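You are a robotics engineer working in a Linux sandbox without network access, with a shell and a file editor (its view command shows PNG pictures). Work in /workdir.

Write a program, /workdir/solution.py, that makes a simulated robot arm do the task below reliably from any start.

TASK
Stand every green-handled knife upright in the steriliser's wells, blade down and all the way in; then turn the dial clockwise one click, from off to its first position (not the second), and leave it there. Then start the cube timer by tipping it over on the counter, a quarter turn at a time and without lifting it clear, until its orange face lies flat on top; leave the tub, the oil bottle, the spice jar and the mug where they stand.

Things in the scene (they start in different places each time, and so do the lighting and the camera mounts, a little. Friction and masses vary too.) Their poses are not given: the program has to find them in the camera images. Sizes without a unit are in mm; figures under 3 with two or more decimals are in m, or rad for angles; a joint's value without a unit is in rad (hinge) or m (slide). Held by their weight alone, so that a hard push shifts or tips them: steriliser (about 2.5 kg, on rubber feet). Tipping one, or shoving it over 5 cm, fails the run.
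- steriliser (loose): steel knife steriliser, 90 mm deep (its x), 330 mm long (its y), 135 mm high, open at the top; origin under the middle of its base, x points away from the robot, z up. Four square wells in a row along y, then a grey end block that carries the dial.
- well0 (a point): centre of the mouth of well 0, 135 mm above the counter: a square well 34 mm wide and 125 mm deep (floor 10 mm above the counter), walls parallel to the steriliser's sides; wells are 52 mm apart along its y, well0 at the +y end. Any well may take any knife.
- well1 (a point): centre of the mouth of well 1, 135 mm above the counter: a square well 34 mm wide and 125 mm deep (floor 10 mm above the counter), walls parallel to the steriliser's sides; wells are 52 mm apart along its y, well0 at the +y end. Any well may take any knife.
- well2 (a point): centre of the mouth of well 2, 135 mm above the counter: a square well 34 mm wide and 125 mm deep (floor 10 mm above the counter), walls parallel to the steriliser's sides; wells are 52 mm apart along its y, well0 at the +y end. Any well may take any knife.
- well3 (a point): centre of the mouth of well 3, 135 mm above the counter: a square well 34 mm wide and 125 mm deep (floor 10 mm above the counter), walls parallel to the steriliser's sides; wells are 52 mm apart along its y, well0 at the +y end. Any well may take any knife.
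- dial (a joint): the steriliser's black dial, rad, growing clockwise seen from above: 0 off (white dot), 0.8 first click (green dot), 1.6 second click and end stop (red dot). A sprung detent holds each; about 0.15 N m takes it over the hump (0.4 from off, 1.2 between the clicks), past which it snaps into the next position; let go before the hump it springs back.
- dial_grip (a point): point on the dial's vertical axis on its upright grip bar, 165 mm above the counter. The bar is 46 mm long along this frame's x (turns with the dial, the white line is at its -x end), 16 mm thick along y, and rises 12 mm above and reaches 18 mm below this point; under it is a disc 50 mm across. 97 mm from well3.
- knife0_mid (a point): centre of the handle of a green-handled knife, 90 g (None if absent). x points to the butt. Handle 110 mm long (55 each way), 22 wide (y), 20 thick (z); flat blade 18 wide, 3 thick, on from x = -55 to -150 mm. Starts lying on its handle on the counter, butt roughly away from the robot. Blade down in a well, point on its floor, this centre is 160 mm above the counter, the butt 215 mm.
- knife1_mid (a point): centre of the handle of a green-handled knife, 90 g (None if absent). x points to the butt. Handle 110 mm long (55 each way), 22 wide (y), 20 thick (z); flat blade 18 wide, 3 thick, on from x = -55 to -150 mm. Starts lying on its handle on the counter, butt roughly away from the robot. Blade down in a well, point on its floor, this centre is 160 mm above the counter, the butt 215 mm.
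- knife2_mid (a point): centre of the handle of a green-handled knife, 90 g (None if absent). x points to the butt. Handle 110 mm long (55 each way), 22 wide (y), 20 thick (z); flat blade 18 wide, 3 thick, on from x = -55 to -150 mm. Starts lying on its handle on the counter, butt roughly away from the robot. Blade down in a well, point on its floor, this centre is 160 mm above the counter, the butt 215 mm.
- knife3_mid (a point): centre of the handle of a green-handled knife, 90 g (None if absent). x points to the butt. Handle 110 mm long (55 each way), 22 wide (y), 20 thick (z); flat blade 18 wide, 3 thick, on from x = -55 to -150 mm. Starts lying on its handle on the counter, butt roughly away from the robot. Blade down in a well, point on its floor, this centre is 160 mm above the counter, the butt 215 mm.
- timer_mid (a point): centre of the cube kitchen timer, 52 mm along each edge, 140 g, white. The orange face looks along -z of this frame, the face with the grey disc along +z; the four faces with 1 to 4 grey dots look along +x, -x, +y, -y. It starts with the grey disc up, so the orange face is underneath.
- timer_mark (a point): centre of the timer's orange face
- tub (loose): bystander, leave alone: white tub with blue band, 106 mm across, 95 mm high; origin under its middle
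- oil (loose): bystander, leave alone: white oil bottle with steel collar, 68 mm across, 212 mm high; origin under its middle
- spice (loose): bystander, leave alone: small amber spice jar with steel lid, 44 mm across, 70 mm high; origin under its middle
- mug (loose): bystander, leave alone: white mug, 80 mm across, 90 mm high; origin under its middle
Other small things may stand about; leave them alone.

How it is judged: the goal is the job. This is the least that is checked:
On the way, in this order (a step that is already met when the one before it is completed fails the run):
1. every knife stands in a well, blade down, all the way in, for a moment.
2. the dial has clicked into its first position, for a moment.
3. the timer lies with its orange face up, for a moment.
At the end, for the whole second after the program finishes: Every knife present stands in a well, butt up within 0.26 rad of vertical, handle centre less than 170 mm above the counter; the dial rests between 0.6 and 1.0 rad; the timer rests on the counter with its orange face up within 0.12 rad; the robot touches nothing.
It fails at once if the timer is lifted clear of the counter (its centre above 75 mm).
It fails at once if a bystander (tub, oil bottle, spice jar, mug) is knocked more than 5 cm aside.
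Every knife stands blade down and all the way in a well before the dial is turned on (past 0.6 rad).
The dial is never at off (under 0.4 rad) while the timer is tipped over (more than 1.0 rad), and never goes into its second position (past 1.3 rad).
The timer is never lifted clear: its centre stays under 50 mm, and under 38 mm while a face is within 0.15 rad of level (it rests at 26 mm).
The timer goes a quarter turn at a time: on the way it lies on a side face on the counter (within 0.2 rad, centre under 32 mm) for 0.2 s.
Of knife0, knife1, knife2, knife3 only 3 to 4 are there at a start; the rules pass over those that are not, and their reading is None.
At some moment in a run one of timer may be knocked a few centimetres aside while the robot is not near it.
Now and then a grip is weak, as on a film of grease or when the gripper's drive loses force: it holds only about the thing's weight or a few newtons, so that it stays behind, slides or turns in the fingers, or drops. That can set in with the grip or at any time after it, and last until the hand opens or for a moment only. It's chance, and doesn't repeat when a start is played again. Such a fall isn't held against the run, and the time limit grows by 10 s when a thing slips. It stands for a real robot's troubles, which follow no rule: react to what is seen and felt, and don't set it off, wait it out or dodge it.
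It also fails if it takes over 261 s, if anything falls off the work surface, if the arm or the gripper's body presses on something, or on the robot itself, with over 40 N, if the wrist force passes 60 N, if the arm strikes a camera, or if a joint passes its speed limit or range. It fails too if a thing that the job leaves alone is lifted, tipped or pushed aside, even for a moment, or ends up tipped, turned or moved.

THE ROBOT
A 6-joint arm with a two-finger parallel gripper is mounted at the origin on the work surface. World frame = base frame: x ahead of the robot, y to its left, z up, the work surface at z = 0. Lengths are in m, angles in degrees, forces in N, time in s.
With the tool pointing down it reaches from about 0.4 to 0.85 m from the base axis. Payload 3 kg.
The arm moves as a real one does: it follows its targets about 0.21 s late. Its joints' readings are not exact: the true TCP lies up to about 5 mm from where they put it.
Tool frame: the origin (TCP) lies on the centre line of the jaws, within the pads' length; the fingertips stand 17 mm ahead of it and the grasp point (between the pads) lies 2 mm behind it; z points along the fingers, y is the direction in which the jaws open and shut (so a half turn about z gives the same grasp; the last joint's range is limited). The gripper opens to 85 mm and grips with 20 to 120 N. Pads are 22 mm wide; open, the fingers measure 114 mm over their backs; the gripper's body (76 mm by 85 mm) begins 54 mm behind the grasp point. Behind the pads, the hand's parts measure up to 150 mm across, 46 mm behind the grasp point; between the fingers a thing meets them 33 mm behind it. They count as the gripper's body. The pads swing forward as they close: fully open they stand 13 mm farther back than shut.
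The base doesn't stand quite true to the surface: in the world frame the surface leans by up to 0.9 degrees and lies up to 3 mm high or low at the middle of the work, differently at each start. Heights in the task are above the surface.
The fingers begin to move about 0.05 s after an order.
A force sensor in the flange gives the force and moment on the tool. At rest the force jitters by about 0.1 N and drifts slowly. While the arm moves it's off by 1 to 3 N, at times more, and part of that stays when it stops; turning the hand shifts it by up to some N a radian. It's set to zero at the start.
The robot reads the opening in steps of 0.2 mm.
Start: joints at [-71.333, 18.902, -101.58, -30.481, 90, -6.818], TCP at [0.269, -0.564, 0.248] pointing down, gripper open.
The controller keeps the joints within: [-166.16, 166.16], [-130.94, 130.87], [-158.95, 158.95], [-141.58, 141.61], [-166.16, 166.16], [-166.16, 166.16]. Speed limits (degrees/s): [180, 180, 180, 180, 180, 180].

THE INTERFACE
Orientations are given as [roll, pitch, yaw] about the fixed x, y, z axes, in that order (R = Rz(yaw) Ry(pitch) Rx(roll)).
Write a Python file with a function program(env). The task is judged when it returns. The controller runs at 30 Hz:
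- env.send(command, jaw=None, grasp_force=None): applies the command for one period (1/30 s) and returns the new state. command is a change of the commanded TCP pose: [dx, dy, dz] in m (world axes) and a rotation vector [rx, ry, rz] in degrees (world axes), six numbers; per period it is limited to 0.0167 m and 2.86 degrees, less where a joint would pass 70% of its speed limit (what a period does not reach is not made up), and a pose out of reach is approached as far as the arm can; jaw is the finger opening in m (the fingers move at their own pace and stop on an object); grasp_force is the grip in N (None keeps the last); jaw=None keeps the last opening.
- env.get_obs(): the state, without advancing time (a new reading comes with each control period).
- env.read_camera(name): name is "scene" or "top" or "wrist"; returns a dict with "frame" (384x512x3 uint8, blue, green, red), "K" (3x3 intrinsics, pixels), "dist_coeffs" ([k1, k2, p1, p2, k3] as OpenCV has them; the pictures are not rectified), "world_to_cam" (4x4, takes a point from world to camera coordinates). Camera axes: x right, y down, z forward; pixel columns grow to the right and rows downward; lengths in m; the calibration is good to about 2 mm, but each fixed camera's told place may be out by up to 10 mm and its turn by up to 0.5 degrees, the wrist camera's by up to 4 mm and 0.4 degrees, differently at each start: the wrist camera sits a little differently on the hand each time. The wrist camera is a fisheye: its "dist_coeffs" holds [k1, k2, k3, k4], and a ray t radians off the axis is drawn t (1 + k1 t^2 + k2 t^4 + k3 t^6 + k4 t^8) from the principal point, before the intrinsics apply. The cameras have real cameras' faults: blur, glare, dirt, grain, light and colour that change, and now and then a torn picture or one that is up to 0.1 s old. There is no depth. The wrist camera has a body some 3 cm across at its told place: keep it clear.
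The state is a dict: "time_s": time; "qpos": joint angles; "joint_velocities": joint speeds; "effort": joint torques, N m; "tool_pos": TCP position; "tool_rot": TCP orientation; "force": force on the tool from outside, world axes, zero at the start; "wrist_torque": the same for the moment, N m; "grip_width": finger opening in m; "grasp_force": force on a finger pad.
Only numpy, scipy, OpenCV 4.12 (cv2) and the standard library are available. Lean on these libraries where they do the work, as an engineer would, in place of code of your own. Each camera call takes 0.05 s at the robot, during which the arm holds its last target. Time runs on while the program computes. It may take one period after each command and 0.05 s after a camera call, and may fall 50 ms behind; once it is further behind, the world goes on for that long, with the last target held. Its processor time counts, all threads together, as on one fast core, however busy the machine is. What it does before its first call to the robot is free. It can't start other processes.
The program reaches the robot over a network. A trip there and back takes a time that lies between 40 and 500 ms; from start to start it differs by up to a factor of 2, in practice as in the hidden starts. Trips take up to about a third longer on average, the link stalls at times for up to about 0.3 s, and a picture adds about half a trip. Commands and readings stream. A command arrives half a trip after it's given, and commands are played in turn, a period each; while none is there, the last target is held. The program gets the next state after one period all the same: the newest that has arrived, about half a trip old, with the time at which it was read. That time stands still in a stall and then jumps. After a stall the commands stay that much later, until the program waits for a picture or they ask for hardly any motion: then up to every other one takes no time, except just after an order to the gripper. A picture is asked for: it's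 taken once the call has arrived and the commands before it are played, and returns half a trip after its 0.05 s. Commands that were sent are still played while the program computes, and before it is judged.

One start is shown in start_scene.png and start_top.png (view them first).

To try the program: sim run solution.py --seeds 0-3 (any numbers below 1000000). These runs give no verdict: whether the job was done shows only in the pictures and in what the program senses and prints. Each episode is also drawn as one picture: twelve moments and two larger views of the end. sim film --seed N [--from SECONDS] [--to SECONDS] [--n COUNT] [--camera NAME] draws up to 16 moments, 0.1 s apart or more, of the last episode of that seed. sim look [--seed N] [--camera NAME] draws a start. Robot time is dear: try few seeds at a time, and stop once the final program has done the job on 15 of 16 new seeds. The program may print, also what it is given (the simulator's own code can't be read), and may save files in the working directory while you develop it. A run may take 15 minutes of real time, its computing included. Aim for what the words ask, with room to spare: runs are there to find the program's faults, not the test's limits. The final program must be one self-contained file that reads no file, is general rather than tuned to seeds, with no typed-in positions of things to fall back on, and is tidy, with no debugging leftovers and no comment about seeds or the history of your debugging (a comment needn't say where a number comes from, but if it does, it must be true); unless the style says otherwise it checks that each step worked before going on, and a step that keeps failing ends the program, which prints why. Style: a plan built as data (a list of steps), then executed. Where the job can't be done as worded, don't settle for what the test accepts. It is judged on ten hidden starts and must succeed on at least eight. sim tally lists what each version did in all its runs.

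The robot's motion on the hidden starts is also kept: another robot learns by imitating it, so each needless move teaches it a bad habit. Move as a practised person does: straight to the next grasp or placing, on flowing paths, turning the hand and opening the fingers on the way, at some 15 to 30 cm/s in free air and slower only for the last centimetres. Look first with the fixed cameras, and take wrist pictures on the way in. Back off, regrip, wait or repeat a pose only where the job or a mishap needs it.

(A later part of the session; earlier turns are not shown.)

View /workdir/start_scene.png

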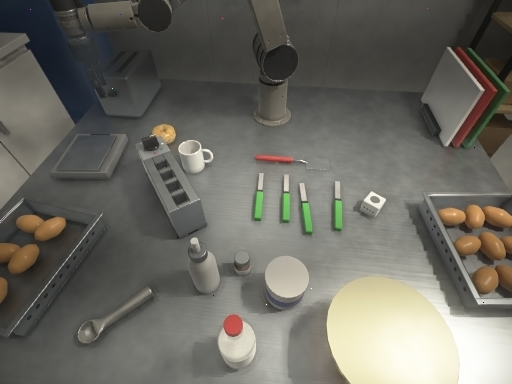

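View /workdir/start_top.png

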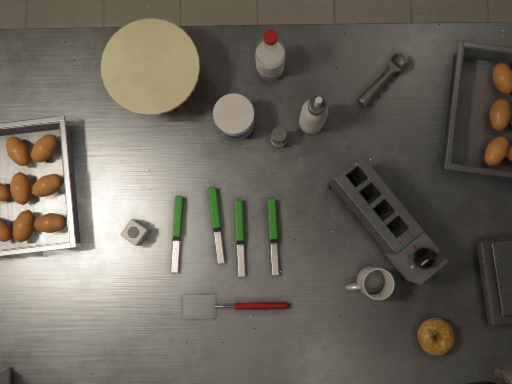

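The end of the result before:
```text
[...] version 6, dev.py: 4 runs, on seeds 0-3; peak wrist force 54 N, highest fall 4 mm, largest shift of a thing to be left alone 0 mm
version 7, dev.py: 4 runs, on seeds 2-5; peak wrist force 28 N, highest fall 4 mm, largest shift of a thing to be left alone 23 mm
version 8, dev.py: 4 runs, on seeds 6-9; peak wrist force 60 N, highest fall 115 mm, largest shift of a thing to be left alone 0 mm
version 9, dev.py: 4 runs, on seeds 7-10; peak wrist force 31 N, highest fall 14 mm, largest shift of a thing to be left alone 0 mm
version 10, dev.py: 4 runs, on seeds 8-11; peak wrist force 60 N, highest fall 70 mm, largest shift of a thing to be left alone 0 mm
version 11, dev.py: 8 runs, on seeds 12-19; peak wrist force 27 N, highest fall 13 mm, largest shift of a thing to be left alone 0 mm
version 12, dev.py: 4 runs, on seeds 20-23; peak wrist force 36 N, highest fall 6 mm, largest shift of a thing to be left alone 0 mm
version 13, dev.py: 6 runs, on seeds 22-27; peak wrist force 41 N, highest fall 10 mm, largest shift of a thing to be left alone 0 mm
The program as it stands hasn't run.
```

```bash
cd /workdir && sed -n 338,440p solution.py; echo ......; sed -n 720,1080p solution.py
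```

```bash
cd /workdir && sed -n 1080,1560p solution.py
```

```text
    hand, share = fit_edges([(view, np.log(view.tone) * 5, lambda eye: outline) for view in views],
                            lambda p: shift(*p), [0.003] * 3, (11, 6, 3, 2))
    return inv(hand) @ told if share > 0.2 else told


def find_steriliser(view, near=None):
    if near is None:
        rough, _ = search(view, np.vstack([WELLS[1::3], DIAL_DISC[::2]]), REACH_CENTRE, REACH,
                          0.005, np.arange(-180, 180, 4))
    else:
        rough = near
    start, _ = search(view, np.vstack([WELLS[::2], STERILISER_TOP[::2]]), rough[:3, 3], (0.034, 0.034),
                      0.002, heading(rough[:, 0]) + np.arange(-4, 5))
    pose, share = fit_edges([(view, view.tone, lambda eye: np.vstack([WELLS, STERILISER_TOP]))],
                            lambda p: start @ flat_pose(p[:3], p[3]),
                            [0.01, 0.01, 0.008 if view.lens is cv2.fisheye else 1e-4, 3], (4, 3, 2))
    return pose, share


def counter_grid(step):
    """Half size in cells, and the x and y of each cell, of a grid over the counter."""
    half = [round(r / step) for r in REACH]
    return half, *np.meshgrid(*(REACH_CENTRE[k] + step * np.arange(-half[k], half[k] + 1) for k in (0, 1)))


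def food_cells(top, half, step):
    """Mask of the orange and brown things on the counter."""
    colour = top.rectify(top.orange, shift(*REACH_CENTRE) @ shift(z=0.04), half, step)
    return (cv2.erode(colour, np.ones((7, 7))) > 0.5).astype(np.uint8)


def away_from_food(top, half, step, distance):
    return cv2.distanceTransform(1 - food_cells(top, half, step), cv2.DIST_L2, 3) * step > distance


def find_trays(top):
    """Boxes (pose, half size) around each large group of food, big enough to hold its tray."""
    step, trays = 0.003, []
    half, gx, gy = counter_grid(step)
    food = food_cells(top, half, step)
    count, groups = cv2.connectedComponents(cv2.dilate(food, np.ones((27, 27))))
    for group in range(1, count):
        cells = (groups == group) & (food > 0)
        if cv2.connectedComponents(cells.astype(np.uint8))[0] > 3 and cells.sum() * step ** 2 > 0.004:
            centre, size, yaw = cv2.minAreaRect(np.c_[gx[cells], gy[cells]].astype(np.float32))
            trays.append((flat_pose([*centre, 0], yaw), np.append(np.divide(size, 2) + 0.04, TRAY_HEIGHT)))
    return trays


def find_bystanders(top, scene, taken):
    """Upright cylinders (x, y, radius, height); `taken` lists circles (x, y, radius) to pass over."""
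    step, found = 0.003, []
    half, gx, gy = counter_grid(step)
    allowed = away_from_food(top, half, step, 0.08)
    for radius, height, rings in BYSTANDERS.values():
        score = sum(cv2.dilate(sum(plane_scores(view, circle(z * Z, r, 0), REACH_CENTRE, half, step, [0])[0]
                                   for r, z in rings), np.ones((3, 3))) for view in (top, scene))
        score = cv2.blur(score, (2, 2)) * allowed * (np.hypot(gx, gy) - radius < 0.85)
        for x, y, r, *_ in taken + found:
            score[np.hypot(gx - x, gy - y) < r + min(radius, 0.04) - 0.008] = 0
        pose, _ = best_cell(score[None], REACH_CENTRE, step, [0])
        found.append((*pose[:2, 3], radius, height))
    return found


def cube_outline(eye, disc):
    edges = box_edges(np.full(3, CUBE_HALF), eye, 0, 0.002, creases=True)
    return np.vstack([edges, CUBE_DISC]) if disc else edges


def cube_score(view, cube, disc):
    parts = [cube_outline(apply(inv(cube), view.pose[:3, 3]), False)] + [CUBE_DISC] * disc
    return sum(edge_score(view, view.tone, moved(cube, part)) for part in parts)


def fit_timer(view, start, disc, height_spread):
    return fit_edges([(view, view.tone, lambda eye: cube_outline(eye, disc))],
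                     lambda p: start @ flat_pose(p[:3], p[3]), [0.006, 0.006, height_spread, 8],
                     (4, 3, 2) if view.lens is cv2.fisheye else (2, 1.5))


def find_timer(top, scene, taken):
    """The timer with its grey disc up, anywhere on the counter."""
    step, yaws = 0.003, np.arange(0, 90, 10)
    half, gx, gy = counter_grid(step)
    centre, outline = REACH_CENTRE + CUBE_HALF * Z, np.vstack([CUBE_TOP[::2], CUBE_DISC])
    above, aside = (plane_scores(view, outline, centre, half, step, yaws) for view in (top, scene))
    scores = (above + [cv2.dilate(s, np.ones((7, 7))) for s in aside]) * away_from_food(top, half, step, 0.05)
    for x, y, r in taken:
        scores[:, np.hypot(gx - x, gy - y) < r + CUBE_HALF] = 0
    return fit_timer(top, best_cell(scores, centre, step, yaws)[0], True, 1e-4)


def find_timer_near(view, guess, disc):
    outline = np.vstack([CUBE_TOP, CUBE_DISC]) if disc else CUBE_TOP
    step, yaws = 0.002, np.arange(0, 90, 5)
    scores = plane_scores(view, outline, guess[:3, 3], (45, 45), step, yaws)
    if view.lens is cv2.fisheye:
        rows = np.indices(view.tone.shape, np.float32)[0]
        scores[:, view.rectify(rows, shift(*guess[:3, 3]) @ shift(z=CUBE_HALF), (45, 45), step) > FINGERTIP_ROW] = -1
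    starts = []
    for _ in range(12):
        starts.append(best_cell(scores, guess[:3, 3], step, yaws)[0])
......
    return np.vstack([between(a, b, fractions) for a, b in zip(corners, corners[1:])])


def trajectory(start, legs):
    """A pose for each period along legs (pose, speed), with rounded corners and gentle ends."""
    count, window = 12, np.hanning(15)[1:-1]
    poses = np.vstack([[start], trace([start] + [pose for pose, _ in legs], count)])
    rotations = Rotation.from_matrix(poses[:, :3, :3])
    spans = np.max([np.linalg.norm(np.diff(poses[:, :3, 3], axis=0), axis=1)
                    / np.repeat([speed for _, speed in legs], count),
                    np.degrees((rotations[1:] * rotations[:-1].inv()).magnitude()) / TURN_RATE,
                    np.abs(np.diff(solve_arm(poses)[0], axis=0)).max(axis=1) / JOINT_RATE], axis=0)
    times = np.append(0, np.cumsum(spans + 1e-6))
    quats = rotations.as_quat()
    quats[1:] *= np.cumprod(np.sign(np.vecdot(quats[1:], quats[:-1])))[:, None]
    ticks = DT * np.arange(-(len(window) // 2) + 1, np.ceil(times[-1] / DT) + len(window) // 2 + 1)
    track = np.array([np.interp(ticks, times, column) for column in np.c_[poses[:, :3, 3], quats].T])
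    track = convolve1d(track, window / window.sum(), mode="nearest").T
    result = np.tile(np.eye(4), (len(track), 1, 1))
    result[:, :3, 3], result[:, :3, :3] = track[:, :3], Rotation.from_quat(track[:, 3:]).as_matrix()
    return result


def easing(seconds):
    """How far along a move is at each period, 0 to 1, with a gentle start and end."""
    speeds = tukey(round(seconds / DT) + 2, 0.5)[1:-1]
    return np.cumsum(speeds) / speeds.sum()


class FrictionLead:
    """A joint that reverses during a move trails its target until the arm slows: this leads it by as much."""

    def __init__(self, came_from, start):
        before, self.joints = solve_arm(np.array([came_from, start]))[0]
        self.lowest = np.where(self.joints > before, -FRICTION_LAG, 0)
        self.lead = np.zeros(6)

    def correct(self, pose, share):
        joints = solve_arm(pose[None])[0][0]
        self.lead = np.clip(self.lead + 6 * (joints - self.joints), self.lowest, self.lowest + FRICTION_LAG)
        self.joints = joints
        return tool_poses([joints + share * self.lead])[0]


class Arm:
    """Streams poses to the robot and keeps what it senses."""

    def __init__(self, env):
        self.env = env
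        self.state = env.get_obs()
        self.target = self.pose
        self.jaw, self.grip_force = None, 20
        self.history = [self.state]
        self.resting = [self.state]          # states with the hand still and touching nothing
        self.mount_fix = np.eye(4)

    @property
    def pose(self):
        pose = shift(*self.state["tool_pos"])
        pose[:3, :3] = self.rotation(self.state)
        return pose

    @property
    def width(self):
        return self.state["grip_width"]

    @staticmethod
    def rotation(state):
        return Rotation.from_euler("xyz", state["tool_rot"], degrees=True).as_matrix()

    def force(self, count=3):
        return np.mean([state["force"] for state in self.history[-count:]], axis=0)

    def force_gauge(self):
        """A function giving the force gained from now on, less what turning the hand adds."""
        design = np.vstack([np.c_[self.rotation(state), np.eye(3)] for state in self.resting])
        bias = np.linalg.lstsq(design, np.ravel([state["force"] for state in self.resting]), rcond=0.02)[0][:3]
        zero = self.force(5) - self.rotation(self.state) @ bias
        return lambda: self.force() - self.rotation(self.state) @ bias - zero

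    def send(self, pose):
        spin = Rotation.from_matrix(pose[:3, :3] @ self.target[:3, :3].T).as_rotvec(degrees=True)
        self.state = self.env.send(np.append(pose[:3, 3] - self.target[:3, 3], spin),
                                   jaw=self.jaw, grasp_force=self.grip_force)
        self.target = pose
        self.history.append(self.state)

    def move(self, legs, stop=None, jaw=None):
        """Follow the legs, setting the jaw once clear of the start. False if stop() cut it short."""
        start = self.target
        for pose in trajectory(start, legs):
            if jaw is not None and np.linalg.norm(self.state["tool_pos"] - start[:3, 3]) > 0.04:
                self.jaw = jaw
            self.send(pose)
            if stop and stop():
                return False
        if jaw is not None:
            self.jaw = jaw
        return True

    def ease_off(self, rise):
        """Take back the part of the commanded motion that the arm has not made, and rise a little."""
        goal = shift(z=rise) @ self.pose
        count = 2 + int(np.linalg.norm((goal - self.target)[:3, 3]) / 0.01 + turn_between(goal, self.target) / 2)
        for pose in trace([self.target, goal], count):
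            self.send(pose)

    def wait(self, seconds, until=None):
        for _ in range(round(seconds / DT)):
            self.send(self.target)
            if until and until():
                return True
        return False

    def arrived(self):
        return np.linalg.norm(self.state["tool_pos"] - self.target[:3, 3]) < 0.003

    def close(self, force, widths, what):
        """Grip, and check that something of the right width is between the pads."""
        def stopped():
            earlier = self.history[-3]
            return self.width < widths[0] or (self.state["grasp_force"] > 0.3 * force
                                              and self.state["time_s"] > earlier["time_s"]
                                              and abs(self.width - earlier["grip_width"]) < 0.0005)
        self.grip_force = force
        for opening in np.arange(self.jaw, widths[0], -CLOSING_SPEED * DT)[1:]:
            self.jaw = float(opening)
            self.send(self.target)
        self.jaw = 0.0
        self.wait(1.5, stopped)
        if not widths[0] < self.width < widths[1]:
            raise Failure(f"the fingers closed to {1000 * self.width:.0f} mm, which is not {what}")

    def release(self, opening):
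        self.jaw = opening
        self.wait(0.2)

    def look(self, name, settle=0.0):
        self.wait(settle)
        view = View(self.env.read_camera(name))
        if name == "wrist":
            view.pose = view.pose @ self.mount_fix
        return view


# ---------------------------------------------------------------- the job

KNIFE_FORCE, DIAL_FORCE, TIMER_FORCE = 20, 20, 21       # light grips, which give way if a thing snags
KNIFE_OPENING, KNIFE_WIDTHS = 0.042, (0.016, 0.027)
DIAL_OPENING, DIAL_WIDTHS = 0.036, (0.012, 0.021)
FULL_OPENING, TIMER_WIDTHS = 0.085, (0.047, 0.057)
BLOCKED = 12                                # N against the hand that stop a move
JAMMED = 34                                 # N at which the rolling timer is let go
ARC_LOSS = 0.0016                           # m by which the lagging arm flattens the timer's arc
PRELOAD = 0.0009                            # m that the timer is pushed down by from the start
PRESS, PRESS_GAIN = 8.0, 0.0002             # N on the timer's edge while it rolls; m/s for each N amiss
RUN_UP = 5                                  # degrees rolled before gripping, so that no joint reverses after
ATTEMPTS = 5


class Job:
    """What is known about the scene, and the steps that act on it."""

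    def __init__(self, env):
        self.arm = Arm(env)
        self.home = self.arm.target          # out of the fixed cameras' way
        self.camera_fix = {"top": np.eye(4), "scene": np.eye(4)}
        self.mount = self.steriliser = self.timer = None
        self.bystanders, self.trays = [], []
        self.counter_points = []
        self.lying = []                      # knives still to pick up
        self.knife_places = []               # where the knives lay at first
        self.taken_from = None               # where the knife in the hand lay
        self.filled = []                     # wells that hold a knife
        self.held = None                     # pose of the knife in the hand, in the tool frame
        self.dial_touched = self.dial_on = False
        self.turns_left = 2
        self.roll_heading = None
        self.timer_grasp = self.gauge = None
        self.way_out = None                  # the pose by which the hand leaves its present place
        self.unsure = False                  # whether the thing at hand has had a mishap
        self.snags = 0

    # ---- knowledge

    def fixed_view(self, name):
        view = self.arm.look(name)
        view.pose = self.camera_fix[name] @ view.pose
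        return view

    def wrist_fit(self, fit, least, what, settle=0.2):
        """Run fit(view) on a wrist picture, and on further ones if it fits badly."""
        for _ in range(3):
            result, quality = fit(self.arm.look("wrist", settle))
            if quality >= least:
                return result
        raise Failure(f"the wrist camera cannot make out {what}")

    def counter_height(self, point):
        """From a plane through the heights seen so far, drawn towards the level plane z = 0."""
        points = np.array(self.counter_points) - [*point[:2], 0]
        design = np.vstack([np.c_[points[:, :2], np.ones(len(points))], np.diag([0.2, 0.2, 0.35])])
        return np.linalg.lstsq(design, np.append(points[:, 2], np.zeros(3)))[0][2]

    def mouth(self, well):
        return self.steriliser @ shift(0, WELL_Y[well], RIM)

    def track_timer(self, view):
        """Follow the timer in a fixed camera's picture, in case it has been knocked aside."""
        timer, share = find_timer_near(view, self.timer, True)
        if share > 0.85 and edge_score(view, view.tone, moved(timer, CUBE_DISC)) > 0.35:
            self.timer = timer

    def standing(self):
        return [self.mouth(well) @ upright(-WELL_DEPTH * Z, 0) for well in self.filled]

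    def steriliser_circles(self):
        return [(*apply(self.steriliser, y * Y)[:2], 0.06) for y in np.linspace(-0.12, 0.12, 5)]

    def next_well(self):
        return min(set(range(len(WELL_Y))) - set(self.filled))

    # ---- planning

    def clearance(self, poses, held=None, passing=False, handles=()):
        """For each tool pose, the least room to things, with joint limits counted as distance."""
        poses = np.array(poses)
        joints, joint4, spare = solve_arm(poses)
        spheres = HAND_SPHERES
        if held is not None:
            knife = apply(held, np.outer([-TIP, -0.11, -0.07, 0.05], X))
            spheres = np.vstack([spheres, np.c_[knife, [(0.008, 2)] * len(knife)]])
        centres = spheres[:, :3] @ poses[:, :3, :3].transpose(0, 2, 1) + poses[:, None, :3, 3]
        q1 = np.radians(joints[:, 0])
        motor = np.c_[np.sin(q1), -np.cos(q1), 0 * q1]
        link = poses[:, :3, 3] - HAND * poses[:, :3, 2] - joint4
        arm = [joint4 + d * motor for d in (0, 0.06, 0.12)] + [joint4 + f * link for f in (0.33, 0.67)]
        centres = np.concatenate([centres, np.stack(arm, axis=1)], axis=1)
        radii = np.append(spheres[:, 3], [0.052, 0.052, 0.055, 0.04, 0.04])
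        weights = np.append(spheres[:, 4], np.ones(len(arm)))

        cylinders = self.bystanders + [(*apply(self.steriliser, DIAL_Y * Y)[:2], 0.025, DIAL_TOP)]
        if passing:
            cylinders += [(*pose[:2, 3], 0.025, 0.215) for pose in self.standing()]
        gaps = [np.stack([np.hypot(centres[..., 0] - x, centres[..., 1] - y) - r, centres[..., 2] - h], axis=-1)
                for x, y, r, h in cylinders]
        boxes = self.trays + [(self.steriliser @ shift(z=RIM / 2), STERILISER_HALF)]
        boxes += [(pose, HANDLE_HALF) for pose in handles]
        if passing or not self.dial_on:
            boxes.append((self.timer, CUBE_HALF))
        gaps += [np.abs(apply(inv(pose), centres)) - half for pose, half in boxes]
        distance = np.min([centres[..., 2]] + [np.linalg.norm(np.maximum(gap, 0), axis=-1)
                                               + np.minimum(gap.max(axis=-1), 0) for gap in gaps], axis=0)
        return np.min([(weights * (distance - radii)).min(axis=1), spare - 0.005,
                       0.002 * ((JOINT_RANGE - np.abs(joints)).min(axis=1) - 1),
                       0.002 * (joints[:, 4] - 10)], axis=0)

    def risk(self, poses, **options):
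        """0 with the full margin everywhere, 1 where something would just be touched."""
        return max(0.0, 1 - self.clearance(poses, **options).min() / MARGIN)

    def route(self, start, goal, held=None):
        """The shortest clear way through free air, as legs; it bows up or towards the base."""
        wanted = min(MARGIN, self.clearance([start, goal], held, passing=True).min() - 0.002)
        early, late = between(start, goal, [0.25, 0.75])
        options = []
        for rise_early, rise_late, inward in product(*[(0, 0.03, 0.07, 0.12, 0.2)] * 2, (0, 0.05, 0.1, -0.08)):
            corners = [start] + [shift(*(-inward * unit(pose[:2, 3])), rise) @ pose
                                 for pose, rise in ((early, rise_early), (late, rise_late))] + [goal]
            options.append((np.linalg.norm(np.diff(np.array(corners)[:, :3, 3], axis=0), axis=1).sum(), corners))
        best = (-np.inf, None)
        for _, corners in sorted(options, key=lambda option: option[0]):
            room = self.clearance(trace(corners, 10), held, passing=True).min()
            best = max(best, (room, corners), key=lambda option: option[0])
            if room >= wanted:
                break
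        if best[0] < min(wanted, 0.003) - 0.003:
            raise Failure("there is no clear way for the arm")
        return [(pose, FAST) for pose in best[1][1:]]

    def well_poses(self, well, yaw):
        """The knife above the well, with its shoulder near the mouth, and on the floor.

        It leans a little away from the hand and from the wells still to be filled, so that it
        comes to rest out of the way of the next knife.
        """
        blade = TIP - HANDLE_HALF[0]
        return [self.mouth(well) @ shift(-0.001, 0, blade - depth) @ turn(X, -1) @ turn(Y, 4) @ upright(-blade * Z, yaw)
                for depth in (-0.025, blade - 0.012, WELL_DEPTH - 0.003)]

    def plan_insertion(self, held, well):
        """The cost of the best way into a well for a knife held so, and its three tool poses."""
        if abs(held[1, 1]) < 0.98:           # gripped askew
            return np.inf, None
        options = []
        for yaw, cost in ((0, 0), (-5, 0.1), (-10, 0.3), (90, 0.6), (98, 0.7), (-90, 0.7), (180, 0.7)):
            poses = [pose @ inv(held) for pose in self.well_poses(well, yaw)]
            # Held too near its blade, it is let go a little early, to keep the hand off rim and neighbour.
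            lowest = self.mouth(well)[2, 3] + (0.052 if self.filled else 0.030)
            early = max(0, lowest - poses[2][2, 3])
            if early > 0.022:
                options.append((np.inf, poses))
                continue
            poses[2] = shift(z=min(early, 0.015)) @ poses[2]
            risk = self.risk(poses)
            options.append((cost + 2 * risk ** 2 if risk < 1 else np.inf, poses))
            if risk == 0:
                break
        return cheapest(options)

    def plan_grasp(self, knife, others):
        """The tool's pose in the knife's frame, or None if there is no room.

        The quarter turn that stands the knife up is shared: the hand leans over the butt at the
        counter, and the other way at the well.
        """
        options = []
        for roll, flip, tilt, along in product((0, 20, -20), (0, 180), (*range(-40, 20, 10), *range(20, 51, 5)),
                                               (-0.04, -0.02, 0.005, 0.015, 0.025, 0.04)):
            off_place = abs(along - 0.025) * (20 if self.filled else 5) + (along > 0.03)
            options.append((abs(tilt - 40) / 60 + off_place + flip / 360 + abs(roll) / 3, roll, flip, tilt, along))
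        best = (np.inf, None)
        for cost, roll, flip, tilt, along in sorted(options):
            if cost >= best[0]:
                break
            grasp = shift(x=along) @ turn(X, roll) @ shift(z=0.013) @ turn(Y, tilt) @ turn(Z, flip) @ lean(0)
            risk = self.risk([knife @ grasp, knife @ self.backed_off(grasp, 0.06)], handles=others)
            if risk < 0.75:
                insertion = np.inf if roll else self.plan_insertion(inv(grasp), self.next_well())[0]
                best = cheapest([best, (cost + 3 * risk ** 2 + min(insertion, 3), grasp)])
        return best[1]

    @staticmethod
    def backed_off(grasp, distance):
        """A grasp in the knife's frame, drawn back square to the knife and to the jaws."""
        return shift(*distance * unit(grasp[:3, 3] * [0, 1, 1])) @ grasp

    @staticmethod
    def tipped(cube, angle):
        """The cube's pose when tipped over its bottom edge on the +x side."""
        return cube @ shift(CUBE_HALF, 0, -CUBE_HALF) @ turn(Y, angle) @ shift(-CUBE_HALF, 0, CUBE_HALF)

    def to_free_space(self):
        """From the timer towards the part of the counter that the knives have left free."""
        return (np.mean(self.knife_places, axis=0) - self.timer)[:3, 3] * [1, 1, 0]

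    def plan_roll(self):
        """The timer's pose with x the way to roll it, and the tool's pose in that frame; None if cramped."""
        cubes = [self.timer @ turn(Z, 90 * k) for k in range(4)]
        if self.turns_left == 1:
            cubes = [max(cubes, key=lambda cube: cube[:3, 0] @ self.roll_heading)]
        options = [(np.inf, None)]
        for cube, tilt, flip in product(cubes, (45, 40, 50, 35, 55), (0, 180)):
            grasp = lean(tilt) @ shift(z=-0.008) @ turn(Z, flip)
            risk = self.risk([self.tipped(cube @ shift(2 * CUBE_HALF * k), angle) @ grasp
                              for k in range(self.turns_left) for angle in (-RUN_UP, 90)]
                             + [self.timer_viewpoint(cube, grasp)])
            if risk < 0.6:
                cost = (2 * risk + abs(tilt - 45) / 100 + turn_between(self.arm.target, cube @ grasp) / 150
                        + angle_between(cube[:3, 0], self.to_free_space()) / 90)
                options.append((cost, (cube, grasp)))
```

```text
                options.append((cost, (cube, grasp)))
        return cheapest(options)[1]

    def timer_viewpoint(self, cube, grasp):
        return shift(z=0.04) @ self.tipped(cube, -RUN_UP) @ grasp @ shift(z=-0.07)

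    def plan_slide(self):
        """The tool's pose around the timer, and the move along the jaws' line that takes it into the open."""
        options = []
        for quarter, side in product(range(4), (1, -1)):
            tool = self.timer @ turn(Z, 90 * quarter) @ shift(z=0.004) @ lean(0)
            push = shift(*0.1 * side * tool[:3, 1])
            cost = (3 * self.risk([tool, push @ tool]) + turn_between(self.arm.target, tool) / 150
                    + angle_between(push[:3, 3], self.to_free_space()) / 40)
            options.append((cost, (tool, push)))
        return cheapest(options)[1]

    # ---- steps

    def survey(self):
        """Find everything with the fixed cameras."""
        top, scene = self.arm.look("top"), self.arm.look("scene")
        self.steriliser, share = find_steriliser(top)
        from_scene, scene_share = find_steriliser(scene, self.steriliser)
        if share < 0.6 or scene_share < 0.5:
            raise Failure("the fixed cameras cannot make out the steriliser")
        self.camera_fix["scene"] = shift(*(self.steriliser - from_scene)[:3, 3])
        scene.pose = self.camera_fix["scene"] @ scene.pose
        self.timer, share = find_timer(top, scene, self.steriliser_circles())
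        if share < 0.5:
            raise Failure("the fixed cameras cannot make out the timer")
        self.lying = find_laid_knives(top, scene)
        if len(self.lying) < 3:
            raise Failure(f"only {len(self.lying)} knives are in sight")
        self.knife_places = list(self.lying)
        knives = [(*apply(pose, x * X)[:2], 0.02) for pose in self.lying for x in np.linspace(-TIP, 0.05, 6)]
        self.bystanders = find_bystanders(
            top, scene, self.steriliser_circles() + knives + [(*self.timer[:2, 3], 0.05)])
        self.trays = find_trays(top)

    def sight_wells(self):
        """On the way to the knives, place the wrist camera on the hand and the wells before it."""
        arm = self.arm
        first = arm.look("wrist")
        told = inv(arm.pose) @ first.pose
        self.travel(self.steriliser @ shift(-0.04, WELL_Y.mean(), RIM + 0.11) @ turn(Z, 25) @ lean(0), FULL_OPENING)
        view = arm.look("wrist", 0.2)
        tool = view.pose @ inv(told)
        mount = fit_mount([first, view], told)
        view.pose = tool @ mount
        steriliser, share = find_steriliser(view, self.steriliser)
        if share < 0.5:
            raise Failure("the wrist camera cannot make out the wells")
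        for name, fix in self.camera_fix.items():
            self.camera_fix[name] = shift(*(steriliser - self.steriliser)[:3, 3]) @ fix
        self.steriliser, self.mount, arm.mount_fix = steriliser, mount, inv(told) @ mount
        self.counter_points = [steriliser[:3, 3]]

    def pick_knife(self):
        self.lying.sort(key=lambda pose: np.linalg.norm((pose - self.steriliser)[:2, 3]) - 10 * pose[2, 3])
        for rough in self.lying:
            others = [pose for pose in self.lying if pose is not rough]
            flat = rough[2, 3] < HANDLE_HALF[2] + 0.001
            guess = shift(z=self.counter_height(rough[:3, 3]) + 0.002) @ rough if flat else rough
            if (grasp := self.plan_grasp(guess, others)) is not None:
                break
        else:
            raise Failure("the knife lies where the hand has no room to grip it")
        self.travel(guess @ self.backed_off(grasp, 0.06), KNIFE_OPENING)
        knife = self.wrist_fit(lambda view: fit_knife(view, guess, flat), 0.5, "the knife")
        self.unsure = all(np.linalg.norm((rough - place)[:3, 3]) > 0.025 or turn_between(rough, place) > 5
                          for place in self.knife_places)
        if flat:
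            knife = self.rest_on_counter(knife)
        # A small difference is the fixed cameras' error, which the knife's neighbours share.
        if np.linalg.norm((knife - guess)[:3, 3]) > 0.025 or angle_between(knife[:3, 0], guess[:3, 0]) > 6:
            self.unsure = True
            if (grasp := self.plan_grasp(knife, others)) is None:
                raise Failure("the knife lies where the hand has no room to grip it")
        fingertips = apply(knife @ grasp, list(product((-0.011, 0.011), (-0.022, 0.022), [0.017])))[:, 2].min()
        tool = shift(z=max(0, self.counter_height(knife[:3, 3]) + 0.002 - fingertips)) @ knife @ grasp
        self.way_out = knife @ self.backed_off(grasp, 0.06)
        self.approach([(knife @ self.backed_off(grasp, 0.03), NEAR), (tool, SLOW if flat else 2 * CREEP)])
        self.arm.close(KNIFE_FORCE, KNIFE_WIDTHS, "a knife's handle")
        self.unsure |= self.arm.width < 2 * HANDLE_HALF[1] - 0.0015      # it lies on its side
        self.lying, self.taken_from, self.held, self.way_out = others, rough, inv(tool) @ knife, None

    def rest_on_counter(self, knife):
        """One picture says little about distance: move the knife along its ray towards the counter."""
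        seen = knife[2, 3] - HANDLE_HALF[2]
        if not self.unsure:
            self.counter_points.append(knife[:3, 3] - HANDLE_HALF[2] * Z)
        ray = (knife - self.arm.target @ self.mount)[:3, 3]
        trust = 0.25 if self.unsure else 0.6
        return shift(*ray / ray[2] * (1 - trust) * (self.counter_height(knife[:3, 3]) - seen)) @ knife

    def stand_knife(self):
        arm, well = self.arm, self.next_well()
        cost, poses = self.plan_insertion(self.held, well)
        if cost < np.inf:
            self.carry(poses[0])
            self.check_hold()
            cost, poses = self.plan_insertion(self.held, well)
        if cost == np.inf:
            self.lay_knife()
            raise Failure("the knife had to be laid down for a better grip", understood=True)
        # After a snag, try a little to one side.
        aside = self.steriliser[:3, :2] @ [(0, 0), (-0.004, 0), (0.003, 0.003), (0.003, -0.003)][self.snags % 4]
        above, entering, seated = (shift(*aside) @ pose for pose in poses)
        if np.linalg.norm((above - arm.target)[:3, 3]) > 0.008 or turn_between(above, arm.target) > 0.5:
            self.carry(above)
            arm.wait(0.9)
        try:
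            self.approach([(shift(z=-0.008) @ above, NEAR), (entering, NEAR), (seated, CREEP if self.unsure else SLOW)],
                          lands=True)
            if self.knife_lost():
                raise Failure("the knife slipped out of the fingers")
            if self.sticks_out(arm.look("wrist"), arm.target @ self.held):
                raise Failure("the knife did not go all the way into the well")
        except Failure:
            self.snags, self.unsure = self.snags + 1, True
            raise
        arm.release(0.034)
        self.held, self.snags, self.way_out = None, 0, arm.target @ shift(z=-0.065)
        self.filled.append(well)

    def knife_lost(self):
        return self.arm.width < KNIFE_WIDTHS[0]

    def carry(self, goal):
        """Take the held knife to a tool pose, first lifting it clear of where it is."""
        start = self.arm.target
        knife = start @ self.held
        hanging = knife[2, 0] > 0.7
        rise = max(0, RIM + 0.025 - apply(knife, -TIP * X)[2]) if hanging else 0.04
        lifted = shift(z=rise) @ start
        if not self.arm.move([(lifted, 1.5 * NEAR)] + self.route(lifted, goal, self.held), self.knife_lost):
            raise Failure("the knife slipped out of the fingers")

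    def check_hold(self):
        """Measure how the knife sits in the hand, for it may have slid or turned."""
        if any(np.linalg.norm((pose - self.timer)[:2, 3]) < 0.2 for pose in self.lying[:1]):
            self.track_timer(self.fixed_view("scene"))
        wrist = self.arm.look("wrist")
        held, good = fit_held_knife(wrist, wrist.pose @ inv(self.mount), self.held)
        if good and turn_between(held, self.held) < 1.8 and np.linalg.norm((held - self.held)[:3, 3]) < 0.005:
            # Not worth turning the hand for: its joints stick when they reverse by so little.
            # What looks like a small slide is mostly a misjudged distance, as seen from here too.
            ray = apply(held, -HANDLE_HALF[0] * X) - self.mount[:3, 3]
            farther = 1.3 * (inv(self.held) @ held)[0, 3] * unit(ray)
            self.held = shift(*apply(held - self.held, -HANDLE_HALF[0] * X) + farther) @ self.held
            return
        self.unsure = True
        views = [self.arm.look("wrist", 0.2), self.fixed_view("scene")]
        if self.knife_lost():
            raise Failure("the knife slipped out of the fingers")
        tool = views[0].pose @ inv(self.mount)
        rough, merit = find_held_knife(views, tool, self.held)
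        held, good = fit_held_knife(views[0], tool, rough)
        if not good and merit < 0.45:
            raise Failure("the cameras cannot make out the knife in the hand")
        self.held = held if good else rough

    @staticmethod
    def sticks_out(view, knife):
        """Whether there is still handle beyond where the butt should be."""
        beyond = [(x, y, -HANDLE_HALF[2]) for x in (0.067, 0.071) for y in (-0.004, 0, 0.004)]
        side = np.sign(apply(inv(knife), view.pose[:3, 3])[2])
        return view.at(view.green, apply(knife, np.multiply(beyond, [1, 1, side]))).mean() > 3

    def lay_knife(self):
        """Lay a knife that cannot go into a well as it is held where it can be gripped anew."""
        arm = self.arm
        others = [pose[:2, 3] for pose in self.lying + [self.timer]]
        options = []
        for place, yaw in product(self.knife_places, (0, 30, -30, 60, -60, 90, -90, 120, -120)):
            spot = apply(place, -0.04 * X)
            knife = flat_pose([*spot[:2], self.counter_height(spot) + 0.017], yaw) @ shift(x=0.04)
            span = apply(knife, np.outer(np.linspace(-TIP, 0.055, 8), X))[:, None, :2]
            crowding = max(0, 0.07 - np.linalg.norm(span - others, axis=2).min()) / 0.02
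            risk = self.risk([knife @ inv(self.held)])
            if risk < 1:
                options.append((2 * risk + crowding + abs(yaw) / 120, knife))
        if not options:
            raise Failure("the knife can be neither stood in a well nor laid down as it is held")
        knife = cheapest(options)[1]
        down = knife @ inv(self.held)
        above = shift(z=0.05) @ down
        self.carry(above)
        self.approach([(down, SLOW)], lands=True)
        arm.release(KNIFE_OPENING)
        self.held, self.way_out = None, above
        self.lying.append(shift(z=HANDLE_HALF[2] - knife[2, 3]) @ knife)

    def turn_dial(self):
        arm = self.arm

        def grasp(angle):
            return self.steriliser @ shift(0, DIAL_Y, 0.172) @ turn(Z, -angle) @ lean(0)

        def reading(view):
            return read_dial(view, self.steriliser @ shift(0, DIAL_Y, DIAL_TOP))

        self.travel(shift(z=0.05) @ grasp(0), DIAL_OPENING)
        top, wrist = self.fixed_view("top"), arm.look("wrist", 0.1)
        if len(self.filled) < len(WELL_Y) and loose_handles(top, self.standing()):
            raise Failure("a knife is still not in a well")
        self.track_timer(top)
        outline = np.vstack([STERILISER_TOP, moved(shift(z=0.012), DIAL_DISC)])
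        steriliser, share = fit_edges([(wrist, wrist.tone, lambda eye: outline)],
                                      lambda p: self.steriliser @ shift(*p), [0.003, 0.003], (7, 4, 2))
        if share > 0.3:
            self.steriliser = steriliser
        angle = max(map(reading, (top, wrist)), key=lambda seen: seen[1])[0] if self.dial_touched else 0
        if angle < DIAL_CLICK / 2:
            self.way_out = shift(z=0.05) @ grasp(0)
            self.approach([(grasp(0), 1.5 * SLOW)])
            arm.close(DIAL_FORCE, DIAL_WIDTHS, "the dial's bar")
            self.dial_touched = True
            self.sweep(lambda fraction: grasp(fraction * (DIAL_CLICK + 2)), 1.1)
            arm.wait(0.2)
            arm.release(DIAL_OPENING)
            self.way_out = shift(z=0.05) @ arm.target
            angle = self.wrist_fit(reading, 0.8, "the dial's white line", settle=0)
        if abs(angle - DIAL_CLICK) > 15:
            raise Failure(f"the dial stands at {angle:.0f} degrees, not at its first click")
        self.dial_on = True

    def sight_timer(self):
        guess = shift(*self.timer[:2, 3], self.counter_height(self.timer[:3, 3]) + CUBE_HALF)
        self.timer = self.wrist_fit(lambda view: find_timer_near(view, guess, self.turns_left == 2),
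                                    0.42, "the timer")

    def reach_timer(self):
        """Bring the open hand around the timer, which may have been knocked aside meanwhile."""
        for _ in range(4):
            if (roll := self.plan_roll()) is None:
                self.slide_timer()
                continue
            self.travel(self.timer_viewpoint(*roll), FULL_OPENING)
            self.sight_timer()
            if (roll := self.plan_roll()) and turn_between(self.arm.target, self.timer_viewpoint(*roll)) < 25:
                self.timer, self.timer_grasp = roll
                tool = self.tipped(self.timer, -RUN_UP) @ self.timer_grasp
                self.gauge = self.approach([(shift(z=0.01) @ tool @ shift(z=-0.055), NEAR), (tool, 1.5 * SLOW)])
                return
        raise Failure("the hand has no room to tip the timer")

    def slide_timer(self):
        """Push the timer along the counter, loose between the fingers, to where it can be tipped."""
        self.travel(shift(z=0.08) @ self.plan_slide()[0] @ shift(x=-0.04), FULL_OPENING)
        self.sight_timer()
        tool, push = self.plan_slide()
        if self.risk([tool, push @ tool]) > 1:
            raise Failure("the hand has no room to get at the timer")
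        self.arm.jaw = 0.07
        self.approach([(shift(z=0.05) @ tool, NEAR), (tool, 1.5 * SLOW)])
        self.arm.jaw = 0.06
        self.timer = push @ self.timer
        self.approach([(push @ tool, 1.5 * SLOW)])
        self.arm.release(FULL_OPENING)
        self.way_out = shift(z=0.06) @ push @ tool

    def swing_back(self):
        """Swing the open hand back over the timer for the next quarter turn."""
        self.sweep(lambda f: self.tipped(self.timer, -RUN_UP * f) @ turn(Y, 90 * (1 - f)) @ self.timer_grasp
                   @ shift(z=-0.008 * np.sin(np.pi * f)), 2.0)
        if self.unsure:
            view = self.arm.look("wrist", 0.2)
            self.timer = max((self.timer @ shift(x, y) for x, y in product(np.arange(-0.014, 0.0141, 0.001),
                                                                           np.arange(-0.003, 0.0031, 0.001))),
                             key=lambda cube: edge_score(view, view.tone, moved(cube, CUBE_TOP)))

    def tip_timer(self):
        """Roll the timer a quarter turn over its bottom edge, keeping that edge pressed on the counter."""
        arm, cube, sink = self.arm, self.timer, 0.0
        came_from, arm.jaw = arm.target, 0.072
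        self.sweep(lambda fraction: self.tipped(cube, RUN_UP * (fraction - 1)) @ self.timer_grasp, 0.4)
        arm.close(TIMER_FORCE, TIMER_WIDTHS, "the timer")
        self.roll_heading, self.timer = cube[:3, 0], cube @ shift(x=2 * CUBE_HALF)
        lead, fractions = FrictionLead(came_from, arm.target), easing(3.4)
        for period, fraction in enumerate(fractions, 1):
            force = self.gauge()
            if arm.width < TIMER_WIDTHS[0]:
                raise Failure("the timer slipped out of the fingers")
            if np.linalg.norm(force) > JAMMED:
                arm.jaw = FULL_OPENING
                arm.ease_off(0.005)
                raise Failure("the timer jams against the counter")
            sink = np.clip(sink + PRESS_GAIN * (PRESS - force[2]) * DT, -0.01, 0.006)
            preload = PRELOAD * min(1, period / 4) - ARC_LOSS * np.sin(np.pi * fraction)
            pose = shift(z=-sink - preload) @ self.tipped(cube, 90 * fraction) @ self.timer_grasp
            arm.send(lead.correct(pose, min(1, (len(fractions) - period) / 7)))
        arm.wait(0.1)
        arm.release(FULL_OPENING)
        if self.turns_left == 2:
            offset = self.wrist_fit(lambda view: match_disc(view, self.tipped(cube, 90)),
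                                    0.3, "the grey disc on the timer's side", settle=0.1)
            self.unsure = offset > 0.0025
        else:
            arm.move([(arm.target @ shift(z=-0.05), NEAR),
                      (self.timer @ shift(z=0.13) @ turn(Y, 60) @ self.timer_grasp, FAST)])
            self.wrist_fit(lambda view: (None, shows_orange(view, self.timer, Z)), True, "the orange face on top")
        self.turns_left -= 1

    # ---- moves shared by the steps

    def travel(self, goal, jaw):
        """Leave the last place by its way out and go on through free air, in one motion."""
        start, legs = self.arm.target, []
        if self.way_out is not None:
            start, legs = self.way_out, [(self.way_out, 1.5 * NEAR)]
        legs += self.route(start, goal)
        self.way_out = None
        self.arm.move(legs, jaw=jaw)

    def approach(self, legs, lands=False):
        """Go the last stretch from rest, stopping if the hand runs into something.

        If it `lands` a thing, contact close to the goal is arrival. Returns the force gauge.
        """
        arm = self.arm
        arm.wait(3 * DT)
        arm.resting.append(arm.state)
        gauge = arm.force_gauge()

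        def blocked():
            return np.linalg.norm(gauge()) > BLOCKED

        if arm.move(legs, blocked):
            arm.wait(1.0 if lands else 0.1, lambda: arm.arrived() or blocked())
        if blocked():
            landed = lands and np.linalg.norm((arm.pose - legs[-1][0])[:3, 3]) < 0.009
            arm.ease_off(0.002 if landed else 0.005)
            if not landed:
                raise Failure("the hand ran into something on its way in")
        return gauge

    def sweep(self, pose_at, seconds):
        """Follow pose_at(0..1), easing in and out, and merging into it from the present target."""
        speeds = tukey(round(seconds / DT) + 2, 0.5)[1:-1]
        offset = (self.arm.target - pose_at(0))[:3, 3]
        for fraction in np.cumsum(speeds) / speeds.sum():
            self.arm.send(shift(*(offset * (1 - fraction) ** 12)) @ pose_at(fraction))

    # ---- taking stock after a mishap

    def recover(self):
        """Free the hand and look at how things stand, so that the plan can be made anew."""
        arm = self.arm
        just_lifted = self.held is not None and np.linalg.norm((arm.pose - self.taken_from)[:3, 3]) < 0.085
        arm.wait(1.0, arm.arrived)
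        if self.mount is None or (self.held is not None and not self.knife_lost()):
            arm.wait(0.3)
        elif just_lifted:
            self.lying.append(self.taken_from)
            self.held, arm.jaw = None, KNIFE_OPENING
        elif self.dial_on:
            self.review_timer()
        else:
            self.review_knives()

    def review_knives(self):
        arm, dropped = self.arm, self.held is not None
        self.held = None
        arm.release(DIAL_OPENING)
        if self.way_out is None and dropped and self.risk([arm.target], passing=True) > 0:
            self.way_out = arm.target @ shift(z=-0.065)
        # The arm may hide a knife: if one is missing, take it aside and look again.
        for aside in (None, self.home, turn(Z, 45) @ shift(0.5, 0, 0.28) @ lean(0)):
            if aside is not None:
                self.travel(aside, KNIFE_OPENING)
            top, scene = self.fixed_view("top"), self.fixed_view("scene")
            standing, caught = self.standing(), []
            if dropped and (fallen := find_in_well([top, scene], self.mouth(self.next_well()))) is not None:
                standing.append(fallen)
                if apply(inv(self.steriliser), fallen[:3, 3])[2] < 0.17:
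                    self.filled.append(self.next_well())
                    dropped, self.snags = False, 0
                else:
                    caught = [fallen]
            self.lying = caught + find_knives(top, scene, standing)
            self.lying = self.lying[:len(WELL_Y) - len(self.filled)]
            if len(self.lying) + len(self.filled) >= len(self.knife_places) and not (
                    aside is None and any(self.hidden(pose, view) for pose in self.lying for view in (top, scene))):
                self.track_timer(top)
                return
        raise Failure("a knife is nowhere to be seen")

    def hidden(self, knife, view):
        """Whether the hand or wrist is in the way of the camera's view of this knife's handle."""
        tool = self.arm.target
        wrist = apply(tool, -HAND * Z)
        parts = np.vstack([np.linspace(tool[:3, 3], wrist, 6), np.linspace(wrist, solve_arm(tool[None])[1][0], 6)])
        rays = unit(apply(knife, np.outer((-0.055, 0, 0.055), X)) - view.pose[:3, 3])
        return np.linalg.norm(np.cross(rays[:, None], parts - view.pose[:3, 3]), axis=2).min() < 0.04

    def review_timer(self):
        arm = self.arm
        arm.release(FULL_OPENING)
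        if arm.target[2, 3] < 0.08:
            self.way_out = shift(z=0.02) @ arm.target @ shift(z=-0.06)
        if self.roll_heading is None:
            self.travel(turn(Z, heading(self.timer[:, 3]) - 40) @ shift(0.5, 0, 0.28) @ lean(0), FULL_OPENING)
            arm.wait(0.3)
            self.timer, _ = find_timer(self.fixed_view("top"), self.fixed_view("scene"), self.steriliser_circles())
            return
        yaw = heading(arm.target[:, 1]) + 90
        self.travel(flat_pose([*self.timer[:2, 3], 0.15], yaw) @ shift(x=-0.07) @ lean(0), FULL_OPENING)
        guess = shift(*self.timer[:2, 3], self.counter_height(self.timer[:3, 3]) + CUBE_HALF)
        views = [arm.look("wrist", 0.3), self.fixed_view("scene")]
        cubes = [find_timer_near(view, guess, disc)[0] for view in views for disc in (True, False)]
        self.timer = max(cubes, key=lambda cube: sum(cube_score(view, cube, False) for view in views))
        if any(shows_orange(view, self.timer, Z) for view in views):
            self.turns_left = 0
        elif match_disc(views[0], self.timer)[1] > 0.4:
            self.turns_left = 2
        else:
            self.turns_left = 1
            for normal in (X, -X, Y, -Y):
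                if any(shows_orange(view, self.timer, normal) for view in views):
                    self.roll_heading = -self.timer[:3, :3] @ normal


# ---------------------------------------------------------------- the plan

class Step(NamedTuple):
    name: str
    run: Callable[[], None]


def make_plan(job):
    """The steps that are left, given what is known and what has been done."""
    if not job.knife_places:
        return [Step("survey the counter", job.survey)]
    plan, number = [], len(job.filled) + 1
    if job.mount is None:
        plan.append(Step("sight the wells", job.sight_wells))
    if job.held is not None:
        plan.append(Step(f"stand knife {number} in a well", job.stand_knife))
        number += 1
    for k in range(number, number + len(job.lying)):
        plan += [Step(f"pick up knife {k}", job.pick_knife), Step(f"stand knife {k} in a well", job.stand_knife)]
    if not job.dial_on:
        plan.append(Step("turn the dial one click", job.turn_dial))
    if job.turns_left:
        plan.append(Step("reach for the timer", job.reach_timer))
        if job.turns_left == 2:
            plan += [Step("tip the timer onto its side", job.tip_timer), Step("swing the hand back", job.swing_back)]
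        plan.append(Step("tip the timer orange face up", job.tip_timer))
    return plan


def execute(plan, job, failures):
    """Run the steps in turn. After one that fails, take stock and leave the rest to a new plan."""
    for step in plan:
        try:
            step.run()
        except Failure as failure:
            print(f"failed: {step.name}: {failure}")
            failures[step.name] += 1
            if failures[step.name] == ATTEMPTS:
                raise Failure(f"'{step.name}' has failed {ATTEMPTS} times") from failure
            if not failure.understood:
                job.recover()
            return
        print(f"done: {step.name}")


def program(env):
    job, failures = Job(env), Counter()
    try:
        while plan := make_plan(job):
            execute(plan, job, failures)
    except Failure as failure:
        print(f"giving up: {failure}")
    else:
        print("the job is done")
```

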